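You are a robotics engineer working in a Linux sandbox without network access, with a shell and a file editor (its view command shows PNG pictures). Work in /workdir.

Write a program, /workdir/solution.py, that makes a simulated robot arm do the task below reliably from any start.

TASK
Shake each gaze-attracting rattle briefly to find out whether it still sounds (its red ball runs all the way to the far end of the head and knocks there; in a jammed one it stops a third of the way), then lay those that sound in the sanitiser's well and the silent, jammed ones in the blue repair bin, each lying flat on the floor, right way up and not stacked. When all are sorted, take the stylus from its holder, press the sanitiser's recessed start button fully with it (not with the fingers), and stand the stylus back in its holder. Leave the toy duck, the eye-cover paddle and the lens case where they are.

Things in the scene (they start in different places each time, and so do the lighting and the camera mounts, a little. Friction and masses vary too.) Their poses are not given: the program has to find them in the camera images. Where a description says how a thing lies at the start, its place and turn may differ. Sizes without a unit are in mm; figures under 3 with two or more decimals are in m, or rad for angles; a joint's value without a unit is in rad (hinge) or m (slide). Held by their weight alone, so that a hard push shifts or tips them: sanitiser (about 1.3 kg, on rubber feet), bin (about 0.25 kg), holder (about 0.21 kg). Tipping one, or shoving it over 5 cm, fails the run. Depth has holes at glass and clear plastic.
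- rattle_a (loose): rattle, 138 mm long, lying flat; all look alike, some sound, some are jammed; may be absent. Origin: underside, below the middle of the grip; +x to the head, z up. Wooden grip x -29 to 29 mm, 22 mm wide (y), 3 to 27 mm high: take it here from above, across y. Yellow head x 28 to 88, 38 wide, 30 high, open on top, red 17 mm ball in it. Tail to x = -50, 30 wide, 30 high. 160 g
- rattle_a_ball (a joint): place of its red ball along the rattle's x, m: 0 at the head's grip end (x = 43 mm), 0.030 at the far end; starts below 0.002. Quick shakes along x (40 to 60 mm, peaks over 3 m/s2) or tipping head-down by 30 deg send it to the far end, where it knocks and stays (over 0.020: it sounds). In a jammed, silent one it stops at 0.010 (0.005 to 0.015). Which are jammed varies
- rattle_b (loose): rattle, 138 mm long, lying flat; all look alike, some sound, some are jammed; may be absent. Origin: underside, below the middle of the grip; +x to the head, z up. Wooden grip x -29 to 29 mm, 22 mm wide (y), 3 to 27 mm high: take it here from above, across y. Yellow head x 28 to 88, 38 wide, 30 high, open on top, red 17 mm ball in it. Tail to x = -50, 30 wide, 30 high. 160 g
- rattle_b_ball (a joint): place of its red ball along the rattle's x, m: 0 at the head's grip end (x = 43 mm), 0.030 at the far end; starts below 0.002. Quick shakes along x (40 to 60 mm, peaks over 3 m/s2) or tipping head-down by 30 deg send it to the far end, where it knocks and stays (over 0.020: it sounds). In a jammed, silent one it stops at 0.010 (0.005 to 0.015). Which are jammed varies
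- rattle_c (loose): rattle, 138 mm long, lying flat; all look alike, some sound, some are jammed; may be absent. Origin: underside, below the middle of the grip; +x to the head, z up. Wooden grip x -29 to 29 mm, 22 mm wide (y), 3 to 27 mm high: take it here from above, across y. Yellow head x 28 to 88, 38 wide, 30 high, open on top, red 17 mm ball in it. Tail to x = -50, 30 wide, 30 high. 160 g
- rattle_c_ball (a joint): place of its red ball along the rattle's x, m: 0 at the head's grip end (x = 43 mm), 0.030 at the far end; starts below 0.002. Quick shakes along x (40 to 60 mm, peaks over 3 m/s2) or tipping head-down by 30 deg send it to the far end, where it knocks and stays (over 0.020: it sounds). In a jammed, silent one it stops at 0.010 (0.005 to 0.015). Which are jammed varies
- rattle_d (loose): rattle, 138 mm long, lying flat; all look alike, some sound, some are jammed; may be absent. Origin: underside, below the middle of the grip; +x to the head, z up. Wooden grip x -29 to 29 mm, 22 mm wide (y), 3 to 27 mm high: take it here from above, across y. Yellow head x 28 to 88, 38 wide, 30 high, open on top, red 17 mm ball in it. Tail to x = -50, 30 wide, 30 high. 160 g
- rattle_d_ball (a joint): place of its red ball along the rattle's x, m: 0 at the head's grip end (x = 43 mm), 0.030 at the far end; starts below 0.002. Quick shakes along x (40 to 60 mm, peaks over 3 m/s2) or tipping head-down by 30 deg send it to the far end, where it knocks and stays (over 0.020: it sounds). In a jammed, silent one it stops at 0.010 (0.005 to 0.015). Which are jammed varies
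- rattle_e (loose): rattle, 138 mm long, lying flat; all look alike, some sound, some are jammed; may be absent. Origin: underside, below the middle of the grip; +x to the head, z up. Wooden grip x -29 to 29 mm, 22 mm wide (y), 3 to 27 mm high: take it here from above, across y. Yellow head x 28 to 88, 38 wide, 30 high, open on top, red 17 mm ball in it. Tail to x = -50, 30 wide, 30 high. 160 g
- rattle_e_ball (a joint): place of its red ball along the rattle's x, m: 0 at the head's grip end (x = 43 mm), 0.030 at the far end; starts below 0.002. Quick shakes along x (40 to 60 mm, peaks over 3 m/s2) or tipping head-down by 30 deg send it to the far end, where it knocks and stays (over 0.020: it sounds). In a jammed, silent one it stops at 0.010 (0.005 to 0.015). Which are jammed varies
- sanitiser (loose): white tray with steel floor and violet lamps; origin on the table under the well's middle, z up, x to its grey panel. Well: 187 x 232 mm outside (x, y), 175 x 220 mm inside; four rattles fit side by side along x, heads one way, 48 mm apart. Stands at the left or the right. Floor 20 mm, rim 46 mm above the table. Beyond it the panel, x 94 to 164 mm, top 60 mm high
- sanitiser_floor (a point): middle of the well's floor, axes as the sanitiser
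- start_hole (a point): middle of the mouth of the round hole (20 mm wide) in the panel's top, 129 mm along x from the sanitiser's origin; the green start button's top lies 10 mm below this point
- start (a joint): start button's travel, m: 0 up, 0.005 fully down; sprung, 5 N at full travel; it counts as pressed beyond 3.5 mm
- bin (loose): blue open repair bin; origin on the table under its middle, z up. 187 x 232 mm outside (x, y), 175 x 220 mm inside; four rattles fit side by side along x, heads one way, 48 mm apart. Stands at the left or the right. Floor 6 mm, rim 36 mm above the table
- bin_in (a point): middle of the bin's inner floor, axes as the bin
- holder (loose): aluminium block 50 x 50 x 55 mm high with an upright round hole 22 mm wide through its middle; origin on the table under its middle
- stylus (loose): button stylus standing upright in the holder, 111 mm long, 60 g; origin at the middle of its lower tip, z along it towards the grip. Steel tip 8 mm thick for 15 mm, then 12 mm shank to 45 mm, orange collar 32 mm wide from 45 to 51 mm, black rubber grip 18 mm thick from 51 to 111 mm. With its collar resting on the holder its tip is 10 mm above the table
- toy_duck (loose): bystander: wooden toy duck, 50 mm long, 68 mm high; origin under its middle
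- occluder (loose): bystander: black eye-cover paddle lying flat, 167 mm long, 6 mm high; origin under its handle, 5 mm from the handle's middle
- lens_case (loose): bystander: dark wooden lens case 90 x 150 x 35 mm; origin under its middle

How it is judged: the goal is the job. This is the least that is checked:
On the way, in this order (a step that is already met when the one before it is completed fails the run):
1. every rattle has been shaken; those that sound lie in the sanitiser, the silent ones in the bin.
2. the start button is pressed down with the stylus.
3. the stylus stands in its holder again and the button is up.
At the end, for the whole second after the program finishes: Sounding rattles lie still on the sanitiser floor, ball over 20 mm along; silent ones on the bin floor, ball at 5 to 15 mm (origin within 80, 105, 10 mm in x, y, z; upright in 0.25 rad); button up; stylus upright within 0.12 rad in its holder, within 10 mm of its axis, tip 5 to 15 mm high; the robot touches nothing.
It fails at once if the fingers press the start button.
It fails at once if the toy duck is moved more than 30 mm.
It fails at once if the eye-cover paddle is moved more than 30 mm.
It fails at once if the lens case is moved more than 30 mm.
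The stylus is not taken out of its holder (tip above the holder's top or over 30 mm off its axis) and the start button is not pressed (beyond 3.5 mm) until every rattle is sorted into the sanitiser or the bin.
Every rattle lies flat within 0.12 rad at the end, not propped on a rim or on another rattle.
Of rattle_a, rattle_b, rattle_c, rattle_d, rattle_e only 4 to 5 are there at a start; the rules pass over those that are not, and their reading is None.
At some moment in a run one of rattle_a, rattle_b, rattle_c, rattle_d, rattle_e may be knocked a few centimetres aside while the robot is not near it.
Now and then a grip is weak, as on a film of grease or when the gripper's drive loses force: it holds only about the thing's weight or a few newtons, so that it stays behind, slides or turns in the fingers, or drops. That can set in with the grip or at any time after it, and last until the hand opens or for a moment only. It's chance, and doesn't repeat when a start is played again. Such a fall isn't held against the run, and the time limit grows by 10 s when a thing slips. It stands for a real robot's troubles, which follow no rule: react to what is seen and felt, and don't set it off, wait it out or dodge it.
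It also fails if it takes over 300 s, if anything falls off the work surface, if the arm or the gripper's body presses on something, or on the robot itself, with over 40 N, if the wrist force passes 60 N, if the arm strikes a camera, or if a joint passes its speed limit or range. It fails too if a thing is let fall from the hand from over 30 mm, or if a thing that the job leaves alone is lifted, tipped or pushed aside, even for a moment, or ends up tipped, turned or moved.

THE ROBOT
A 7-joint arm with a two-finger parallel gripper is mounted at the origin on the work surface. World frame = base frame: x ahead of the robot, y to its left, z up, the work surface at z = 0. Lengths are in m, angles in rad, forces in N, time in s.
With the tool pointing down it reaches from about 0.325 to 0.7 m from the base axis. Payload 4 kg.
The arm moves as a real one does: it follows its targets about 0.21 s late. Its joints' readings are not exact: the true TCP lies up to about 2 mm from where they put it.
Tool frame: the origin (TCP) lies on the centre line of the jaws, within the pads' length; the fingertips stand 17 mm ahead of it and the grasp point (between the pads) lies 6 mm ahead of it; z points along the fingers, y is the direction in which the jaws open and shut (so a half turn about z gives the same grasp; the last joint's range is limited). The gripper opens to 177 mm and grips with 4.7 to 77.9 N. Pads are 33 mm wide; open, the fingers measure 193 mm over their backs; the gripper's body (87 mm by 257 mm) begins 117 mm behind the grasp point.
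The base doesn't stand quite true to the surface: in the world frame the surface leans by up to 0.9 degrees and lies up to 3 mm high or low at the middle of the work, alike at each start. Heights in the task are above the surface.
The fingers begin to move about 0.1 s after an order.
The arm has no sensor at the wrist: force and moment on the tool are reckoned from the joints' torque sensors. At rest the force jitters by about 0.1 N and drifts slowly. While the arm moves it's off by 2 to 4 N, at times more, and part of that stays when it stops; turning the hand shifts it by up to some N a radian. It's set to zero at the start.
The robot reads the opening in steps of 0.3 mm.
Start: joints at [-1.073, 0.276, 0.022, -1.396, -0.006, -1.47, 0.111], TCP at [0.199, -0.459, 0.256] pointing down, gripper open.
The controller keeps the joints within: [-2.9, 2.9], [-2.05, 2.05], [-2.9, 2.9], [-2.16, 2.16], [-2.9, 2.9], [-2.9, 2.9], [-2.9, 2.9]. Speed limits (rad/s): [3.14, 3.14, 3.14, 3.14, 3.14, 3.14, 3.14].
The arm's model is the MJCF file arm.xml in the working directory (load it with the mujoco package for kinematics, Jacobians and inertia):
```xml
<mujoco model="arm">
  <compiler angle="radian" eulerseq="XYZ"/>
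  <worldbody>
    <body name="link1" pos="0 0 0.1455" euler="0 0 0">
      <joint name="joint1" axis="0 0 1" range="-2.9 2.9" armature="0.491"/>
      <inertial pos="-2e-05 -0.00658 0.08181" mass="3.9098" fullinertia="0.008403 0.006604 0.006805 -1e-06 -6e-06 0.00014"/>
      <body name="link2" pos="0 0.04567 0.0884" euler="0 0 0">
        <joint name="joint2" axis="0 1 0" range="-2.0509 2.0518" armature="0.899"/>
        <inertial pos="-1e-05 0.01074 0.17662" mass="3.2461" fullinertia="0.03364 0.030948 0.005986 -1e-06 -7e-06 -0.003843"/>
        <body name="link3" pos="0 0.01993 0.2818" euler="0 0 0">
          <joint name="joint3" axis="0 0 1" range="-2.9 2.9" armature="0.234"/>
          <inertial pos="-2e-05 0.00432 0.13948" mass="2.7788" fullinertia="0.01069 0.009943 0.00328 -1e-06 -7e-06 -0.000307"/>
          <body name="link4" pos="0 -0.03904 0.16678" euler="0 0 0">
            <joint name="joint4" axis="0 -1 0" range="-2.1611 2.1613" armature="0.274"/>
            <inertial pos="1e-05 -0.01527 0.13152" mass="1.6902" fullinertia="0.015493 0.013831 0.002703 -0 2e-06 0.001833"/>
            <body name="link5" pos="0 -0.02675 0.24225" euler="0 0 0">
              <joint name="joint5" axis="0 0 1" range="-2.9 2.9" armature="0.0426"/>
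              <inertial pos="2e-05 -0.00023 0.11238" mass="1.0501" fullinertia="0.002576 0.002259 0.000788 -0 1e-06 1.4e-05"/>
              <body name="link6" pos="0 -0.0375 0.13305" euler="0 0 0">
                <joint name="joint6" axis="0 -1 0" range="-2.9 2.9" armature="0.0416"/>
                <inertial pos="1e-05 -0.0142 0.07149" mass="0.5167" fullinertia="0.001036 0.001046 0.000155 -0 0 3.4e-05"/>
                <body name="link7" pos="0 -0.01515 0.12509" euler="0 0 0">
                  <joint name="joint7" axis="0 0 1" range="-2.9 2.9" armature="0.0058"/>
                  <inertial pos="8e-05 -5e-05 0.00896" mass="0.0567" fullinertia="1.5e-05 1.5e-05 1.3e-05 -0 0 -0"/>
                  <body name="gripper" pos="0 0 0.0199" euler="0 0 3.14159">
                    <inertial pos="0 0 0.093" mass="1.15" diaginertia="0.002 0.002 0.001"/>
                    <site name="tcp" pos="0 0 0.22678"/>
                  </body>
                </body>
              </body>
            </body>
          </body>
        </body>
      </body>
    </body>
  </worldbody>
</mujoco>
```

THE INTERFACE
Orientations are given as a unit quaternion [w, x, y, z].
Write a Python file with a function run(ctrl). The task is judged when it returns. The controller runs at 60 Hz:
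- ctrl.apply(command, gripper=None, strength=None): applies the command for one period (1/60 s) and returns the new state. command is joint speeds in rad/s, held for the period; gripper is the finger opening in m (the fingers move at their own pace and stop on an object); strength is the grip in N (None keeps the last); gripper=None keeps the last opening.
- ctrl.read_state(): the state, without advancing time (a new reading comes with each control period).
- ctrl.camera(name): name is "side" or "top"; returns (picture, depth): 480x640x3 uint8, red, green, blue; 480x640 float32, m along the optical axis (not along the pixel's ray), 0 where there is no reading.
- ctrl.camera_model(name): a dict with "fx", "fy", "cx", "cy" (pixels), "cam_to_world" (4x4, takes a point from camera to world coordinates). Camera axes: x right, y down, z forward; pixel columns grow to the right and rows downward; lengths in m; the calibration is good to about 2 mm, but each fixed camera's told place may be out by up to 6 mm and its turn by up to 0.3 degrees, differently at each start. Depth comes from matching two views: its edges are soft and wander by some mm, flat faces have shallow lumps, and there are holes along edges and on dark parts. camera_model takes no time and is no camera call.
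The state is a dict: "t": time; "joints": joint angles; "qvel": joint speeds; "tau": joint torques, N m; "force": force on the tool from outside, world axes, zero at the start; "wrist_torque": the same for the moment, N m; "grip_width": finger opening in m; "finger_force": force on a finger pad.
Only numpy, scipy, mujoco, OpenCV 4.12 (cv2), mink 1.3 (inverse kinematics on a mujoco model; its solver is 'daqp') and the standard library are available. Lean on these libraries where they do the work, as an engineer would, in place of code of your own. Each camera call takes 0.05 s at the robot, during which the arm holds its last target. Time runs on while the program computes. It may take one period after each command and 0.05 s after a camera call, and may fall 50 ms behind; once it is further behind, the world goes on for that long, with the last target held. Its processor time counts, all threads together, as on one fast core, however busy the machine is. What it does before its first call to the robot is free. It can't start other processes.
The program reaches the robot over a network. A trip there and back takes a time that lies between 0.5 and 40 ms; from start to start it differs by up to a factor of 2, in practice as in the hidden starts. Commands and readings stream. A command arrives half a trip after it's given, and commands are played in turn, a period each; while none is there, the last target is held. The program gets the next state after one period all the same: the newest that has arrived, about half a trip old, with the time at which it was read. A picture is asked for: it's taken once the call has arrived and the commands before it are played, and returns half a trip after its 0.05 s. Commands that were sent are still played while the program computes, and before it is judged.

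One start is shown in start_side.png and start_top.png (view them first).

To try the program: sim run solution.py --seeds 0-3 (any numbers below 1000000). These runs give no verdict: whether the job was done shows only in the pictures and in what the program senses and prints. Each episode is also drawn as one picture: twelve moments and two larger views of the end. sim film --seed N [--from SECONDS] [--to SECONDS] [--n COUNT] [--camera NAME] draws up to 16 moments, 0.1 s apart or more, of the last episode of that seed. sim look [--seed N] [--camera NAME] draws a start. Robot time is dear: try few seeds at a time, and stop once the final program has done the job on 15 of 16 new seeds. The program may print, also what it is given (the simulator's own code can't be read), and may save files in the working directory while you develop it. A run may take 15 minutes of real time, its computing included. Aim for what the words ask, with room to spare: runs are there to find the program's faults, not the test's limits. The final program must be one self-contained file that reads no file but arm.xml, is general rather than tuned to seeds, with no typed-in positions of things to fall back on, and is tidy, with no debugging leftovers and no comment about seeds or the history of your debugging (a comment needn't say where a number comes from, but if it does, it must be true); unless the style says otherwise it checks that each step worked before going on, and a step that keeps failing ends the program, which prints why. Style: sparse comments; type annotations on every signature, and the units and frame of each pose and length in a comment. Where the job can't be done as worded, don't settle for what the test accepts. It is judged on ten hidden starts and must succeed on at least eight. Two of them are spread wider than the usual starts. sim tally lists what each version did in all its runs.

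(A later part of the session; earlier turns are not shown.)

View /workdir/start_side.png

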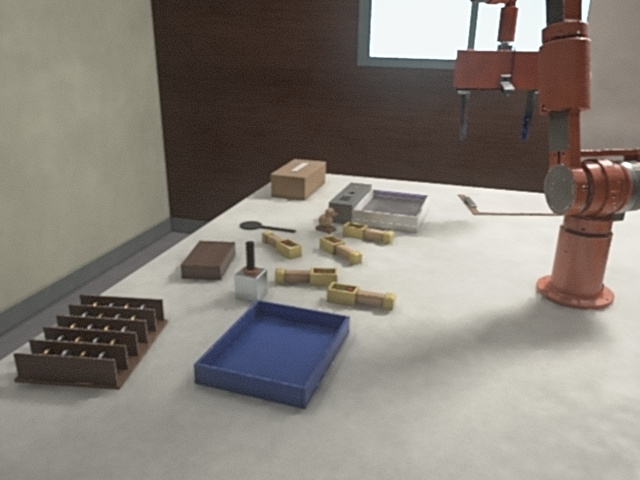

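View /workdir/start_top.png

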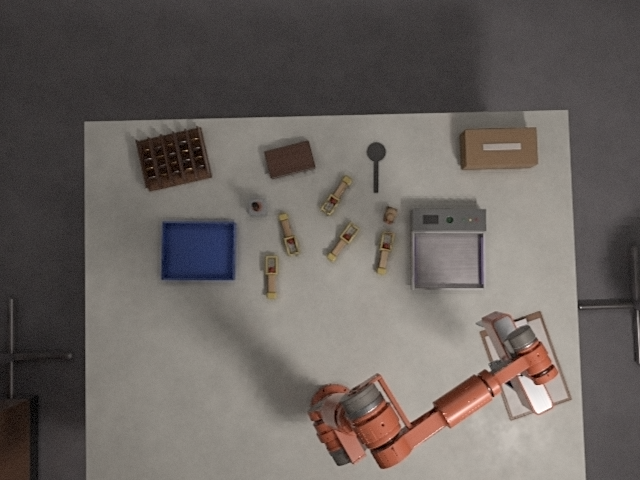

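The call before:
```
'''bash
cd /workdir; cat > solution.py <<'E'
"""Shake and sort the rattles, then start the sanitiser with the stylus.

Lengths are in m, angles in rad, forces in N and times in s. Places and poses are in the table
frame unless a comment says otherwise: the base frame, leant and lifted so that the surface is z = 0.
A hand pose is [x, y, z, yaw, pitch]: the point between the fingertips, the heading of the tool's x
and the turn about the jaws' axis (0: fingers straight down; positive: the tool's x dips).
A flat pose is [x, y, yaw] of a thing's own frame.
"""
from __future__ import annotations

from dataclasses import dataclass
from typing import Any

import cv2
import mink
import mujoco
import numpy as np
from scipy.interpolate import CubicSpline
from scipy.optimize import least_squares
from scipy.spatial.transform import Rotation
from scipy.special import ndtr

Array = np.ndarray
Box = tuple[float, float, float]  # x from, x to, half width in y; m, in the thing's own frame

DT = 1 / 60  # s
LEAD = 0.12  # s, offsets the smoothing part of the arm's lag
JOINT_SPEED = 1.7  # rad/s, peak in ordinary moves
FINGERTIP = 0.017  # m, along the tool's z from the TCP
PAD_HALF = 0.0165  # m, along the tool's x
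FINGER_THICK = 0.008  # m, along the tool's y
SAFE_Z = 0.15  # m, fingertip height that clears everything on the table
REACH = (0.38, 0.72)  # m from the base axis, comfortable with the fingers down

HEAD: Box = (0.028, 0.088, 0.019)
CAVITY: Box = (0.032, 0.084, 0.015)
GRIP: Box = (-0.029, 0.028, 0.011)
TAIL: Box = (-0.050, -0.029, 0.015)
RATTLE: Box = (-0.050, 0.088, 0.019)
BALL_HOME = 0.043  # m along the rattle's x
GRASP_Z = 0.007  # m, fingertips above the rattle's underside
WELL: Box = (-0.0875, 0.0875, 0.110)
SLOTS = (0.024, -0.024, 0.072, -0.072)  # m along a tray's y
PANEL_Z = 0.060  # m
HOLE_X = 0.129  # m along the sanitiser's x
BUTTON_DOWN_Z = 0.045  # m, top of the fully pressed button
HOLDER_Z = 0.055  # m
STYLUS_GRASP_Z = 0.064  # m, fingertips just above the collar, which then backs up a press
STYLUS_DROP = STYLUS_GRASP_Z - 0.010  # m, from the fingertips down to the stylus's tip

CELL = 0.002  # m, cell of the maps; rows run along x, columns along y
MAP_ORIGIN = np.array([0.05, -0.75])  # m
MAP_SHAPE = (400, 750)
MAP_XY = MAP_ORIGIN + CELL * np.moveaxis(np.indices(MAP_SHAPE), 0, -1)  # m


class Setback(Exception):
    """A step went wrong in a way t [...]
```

View /workdir/pics/o.png

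```text
data/cap0_907.pkl [0.2486 0.0352 2.0985 0.0377 0.311 ] [array([ 0.3997,  0.4283, -0.0605]), array([ 0.4657, -0.2667, -0.0392])] [0.5284 0.4205] [ 0.6219 -0.2358] [ 0.43    0.11    0.023  -1.0162  0.    ]
   [0.4555 0.0471 0.9084] 0.458 0.0006806865315002182 0.0 0.0 0.9221140901943072
   [ 0.6501 -0.1497 -0.0746] 0.667 0.00047968552649738295 0.0 0.0 0.9143643224920399
   [ 0.5436  0.1859 -0.5807] 0.574 0.001732070362505859 0.0 0.0 0.9079394369635763
   [ 0.721  -0.0391  1.8437] 0.722 0.0012955672933180188 0.0 0.0 0.9072767574110832
   [ 0.6817  0.2015 -2.7905] 0.711 None 0.0131374638199292 0.02672422034606952 0.7201541200393684
data/cap1_905.pkl [0.1531 0.0336 2.0957 0.0371 0.3039] [array([ 0.3747, -0.3637,  0.0395]), array([0.465, 0.401, 0.   ])] [ 0.5036 -0.3586] [ 0.5416 -0.0855] [ 0.39   -0.11    0.023   1.6251  0.    ]
   [ 0.5672 -0.1731 -3.0594] 0.593 0.0013736868152556471 0.0 0.0 0.9143789510708417
   [ 0.5015 -0.0035  0.7598] 0.502 0.0011755128180468038 0.0 0.0 0.917001560827398
   [0.685  0.1535 1.9427] 0.702 0.0004982472056856809 0.0 0.0 0.9069598962797287
   [0.4343 0.0739 1.23  ] 0.441 0.0018775699591317757 0.0 0.0 0.9047775985628332
data/cap2_906.pkl [0.1148 0.0355 2.0436 0.0376 0.3088] [array([ 0.3669, -0.2887,  0.    ]), array([ 0.3414,  0.3194, -0.037 ])] [ 0.4959 -0.2887] [0.6707 0.1125] [ 0.59    0.13    0.023  -1.3665  0.    ]
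   [ 0.5988 -0.0153 -2.6865] 0.599 0.0005626523815973559 0.0 0.0 0.9097245433819029
   [ 0.4162  0.1118 -1.253 ] 0.431 0.0006238384041036672 0.0 0.0 0.899143513874242
   [ 0.6939 -0.1034 -1.2999] 0.702 -0.00034972372727600605 0.0 0.0 0.8956822823650816
   [ 0.5419  0.064  -0.2871] 0.546 None 0.0 0.0 0.4887612234701775
   [ 0.5292  0.0596 -2.3634] 0.533 None 0.0 0.0 0.5935540372924069
   [0.532  0.0787 1.8413] 0.538 None 0.0 0.0 0.5333568158643633
data/cap3_903.pkl [0.0819 0.0344 2.0836 0.0431 0.3688] [array([ 0.3983,  0.352 , -0.0149]), array([ 0.432, -0.424,  0.   ])] [0.5272 0.35  ] [0.6302 0.1373] [ 0.43   -0.09    0.023   1.6937  0.    ]
   [ 0.7084 -0.1012 -2.0836] 0.716 0.0016838251306329247 0.0 0.0 0.921231234268872
   [ 0.4906  0.1541 -2.5555] 0.514 0.000667939478622811 0.0 0.0 0.9180433984037629
   [ 0.5515  0.0199 -0.0225] 0.552 0.00044905758499845565 0.0 0.0 0.9158462040778859
   [ 0.5345 -0.0581  0.0138] 0.538 0.0002576301274596109 0.0 0.0 0.9129426447015512
   [ 0.5779 -0.1676 -0.0408] 0.602 None 0.0 0.0 0.740237249414126
data/cap4_2936.pkl [0.2269 0.0356 1.9321 0.0419 0.3473] [array([ 0.4151,  0.3477, -0.0476]), array([ 0.518 , -0.4464, -0.0439])] [0.544  0.3416] [ 0.6254 -0.2063] [ 0.49    0.07    0.023  -1.7581  0.    ]
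   [0.6489 0.0631 0.7394] 0.652 0.0006473431691967239 0.0 0.0 0.9142324449320088
   [ 0.4986 -0.2299  0.8798] 0.549 0.0007321091745788068 0.0 0.0 0.913620268085101
   [ 0.4845 -0.135   0.7952] 0.503 0.0017905921830889116 0.0 0.0 0.905706524563949
   [ 0.5978 -0.0508 -0.7682] 0.6 -0.00011269371370196107 0.0 0.0 0.9038602514313793
   [ 0.6511  0.164  -2.4974] 0.671 None 0.006121173561508878 0.34336636098836165 0.8480508106892714
data/cap5_2939.pkl [0.0835 0.0465 2.0645 0.0414 0.3562] [array([0.4005, 0.3754, 0.    ]), array([ 0.3602, -0.3409,  0.0222])] [0.5295 0.3754] [0.6672 0.1614] [ 0.41   -0.05    0.023   1.1453  0.    ]
   [ 0.5181  0.0242 -1.1028] 0.519 0.000776614521545997 0.0 0.0 0.9292401797357293
   [ 0.5129 -0.1771  1.7312] 0.543 0.0010574009140990803 0.0 0.0 0.9207996970104839
   [0.4688 0.1776 0.1425] 0.501 0.0009092973034590389 0.0 0.0 0.9072246503369079
   [ 0.6688  0.0301 -0.2458] 0.67 0.0012272020935782718 0.0 0.0 0.8916839508299353
0.37 0 [ 0.14  0.04  0.   -1.92 -0.   -1.18  0.14] [ 0.19  0.25 -0.05 -2.13  0.02 -0.76  0.12] [0.37  0.    0.007 0.    0.   ] 0.025
0.37 3.14 the hand cannot reach [0.37 0.   0.15 3.14 0.  ]
0.4 0 [ 0.13  0.11  0.   -1.85 -0.   -1.19  0.13] [ 0.13  0.3   0.   -2.06 -0.   -0.78  0.13] [ 0.4   -0.     0.007 -0.    -0.   ] 0.017
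0.4 3.14 the hand cannot reach [0.4  0.   0.15 3.14 0.  ]
0.5 0 [ 0.11  0.32  0.   -1.58 -0.   -1.24  0.11] [ 0.11  0.48  0.   -1.78 -0.   -0.89  0.11] [ 0.5   -0.     0.007 -0.    -0.   ] 0.017
0.5 3.14 [-0.37  0.25  0.61 -1.69 -0.15 -1.25 -2.87] [-0.15  0.43  0.33 -1.85 -0.18 -0.89 -2.87] [0.5    0.     0.007  3.1399 0.    ] 0.017
0.6 0 [ 0.09  0.54  0.   -1.24 -0.   -1.36  0.09] [ 0.09  0.66  0.   -1.45 -0.   -1.03  0.09] [ 0.6    0.     0.007 -0.    -0.   ] 0.017
0.6 3.14 [-0.23  0.48  0.5  -1.35 -0.23 -1.36 -2.87] [-0.14  0.61  0.35 -1.53 -0.23 -1.04 -2.87] [0.6    0.     0.007  3.1399 0.    ] 0.017
0.68 0 [ 0.08  0.74  0.   -0.9  -0.   -1.5   0.08] [ 0.08  0.83  0.   -1.13 -0.   -1.18  0.08] [ 0.68   0.     0.007 -0.    -0.   ] 0.017
0.68 3.14 [-0.19  0.68  0.54 -1.03 -0.33 -1.51 -2.87] [-0.14  0.78  0.4  -1.23 -0.3  -1.19 -2.87] [0.68   0.     0.007  3.1398 0.    ] 0.018
0.72 0 [ 0.07  0.87  0.   -0.66 -0.   -1.61  0.07] [ 0.07  0.93  0.   -0.94 -0.   -1.28  0.07] [ 0.72   0.     0.007 -0.    -0.   ] 0.017
0.72 3.14 [-0.18  0.8   0.63 -0.82 -0.43 -1.62 -2.87] [-0.14  0.87  0.46 -1.06 -0.36 -1.29 -2.87] [0.72   0.     0.007  3.1398 0.0001] 0.017
0.75 0 [ 0.07  1.    0.   -0.4  -0.   -1.74  0.07] [ 0.07  1.01  0.   -0.76 -0.   -1.37  0.07] [ 0.75   0.     0.007 -0.    -0.   ] 0.017
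0.75 3.14 [-0.18  0.9   0.8  -0.63 -0.61 -1.74 -2.87] [-0.15  0.95  0.53 -0.91 -0.43 -1.38 -2.87] [0.75   0.     0.007  3.1398 0.0001] 0.017
```

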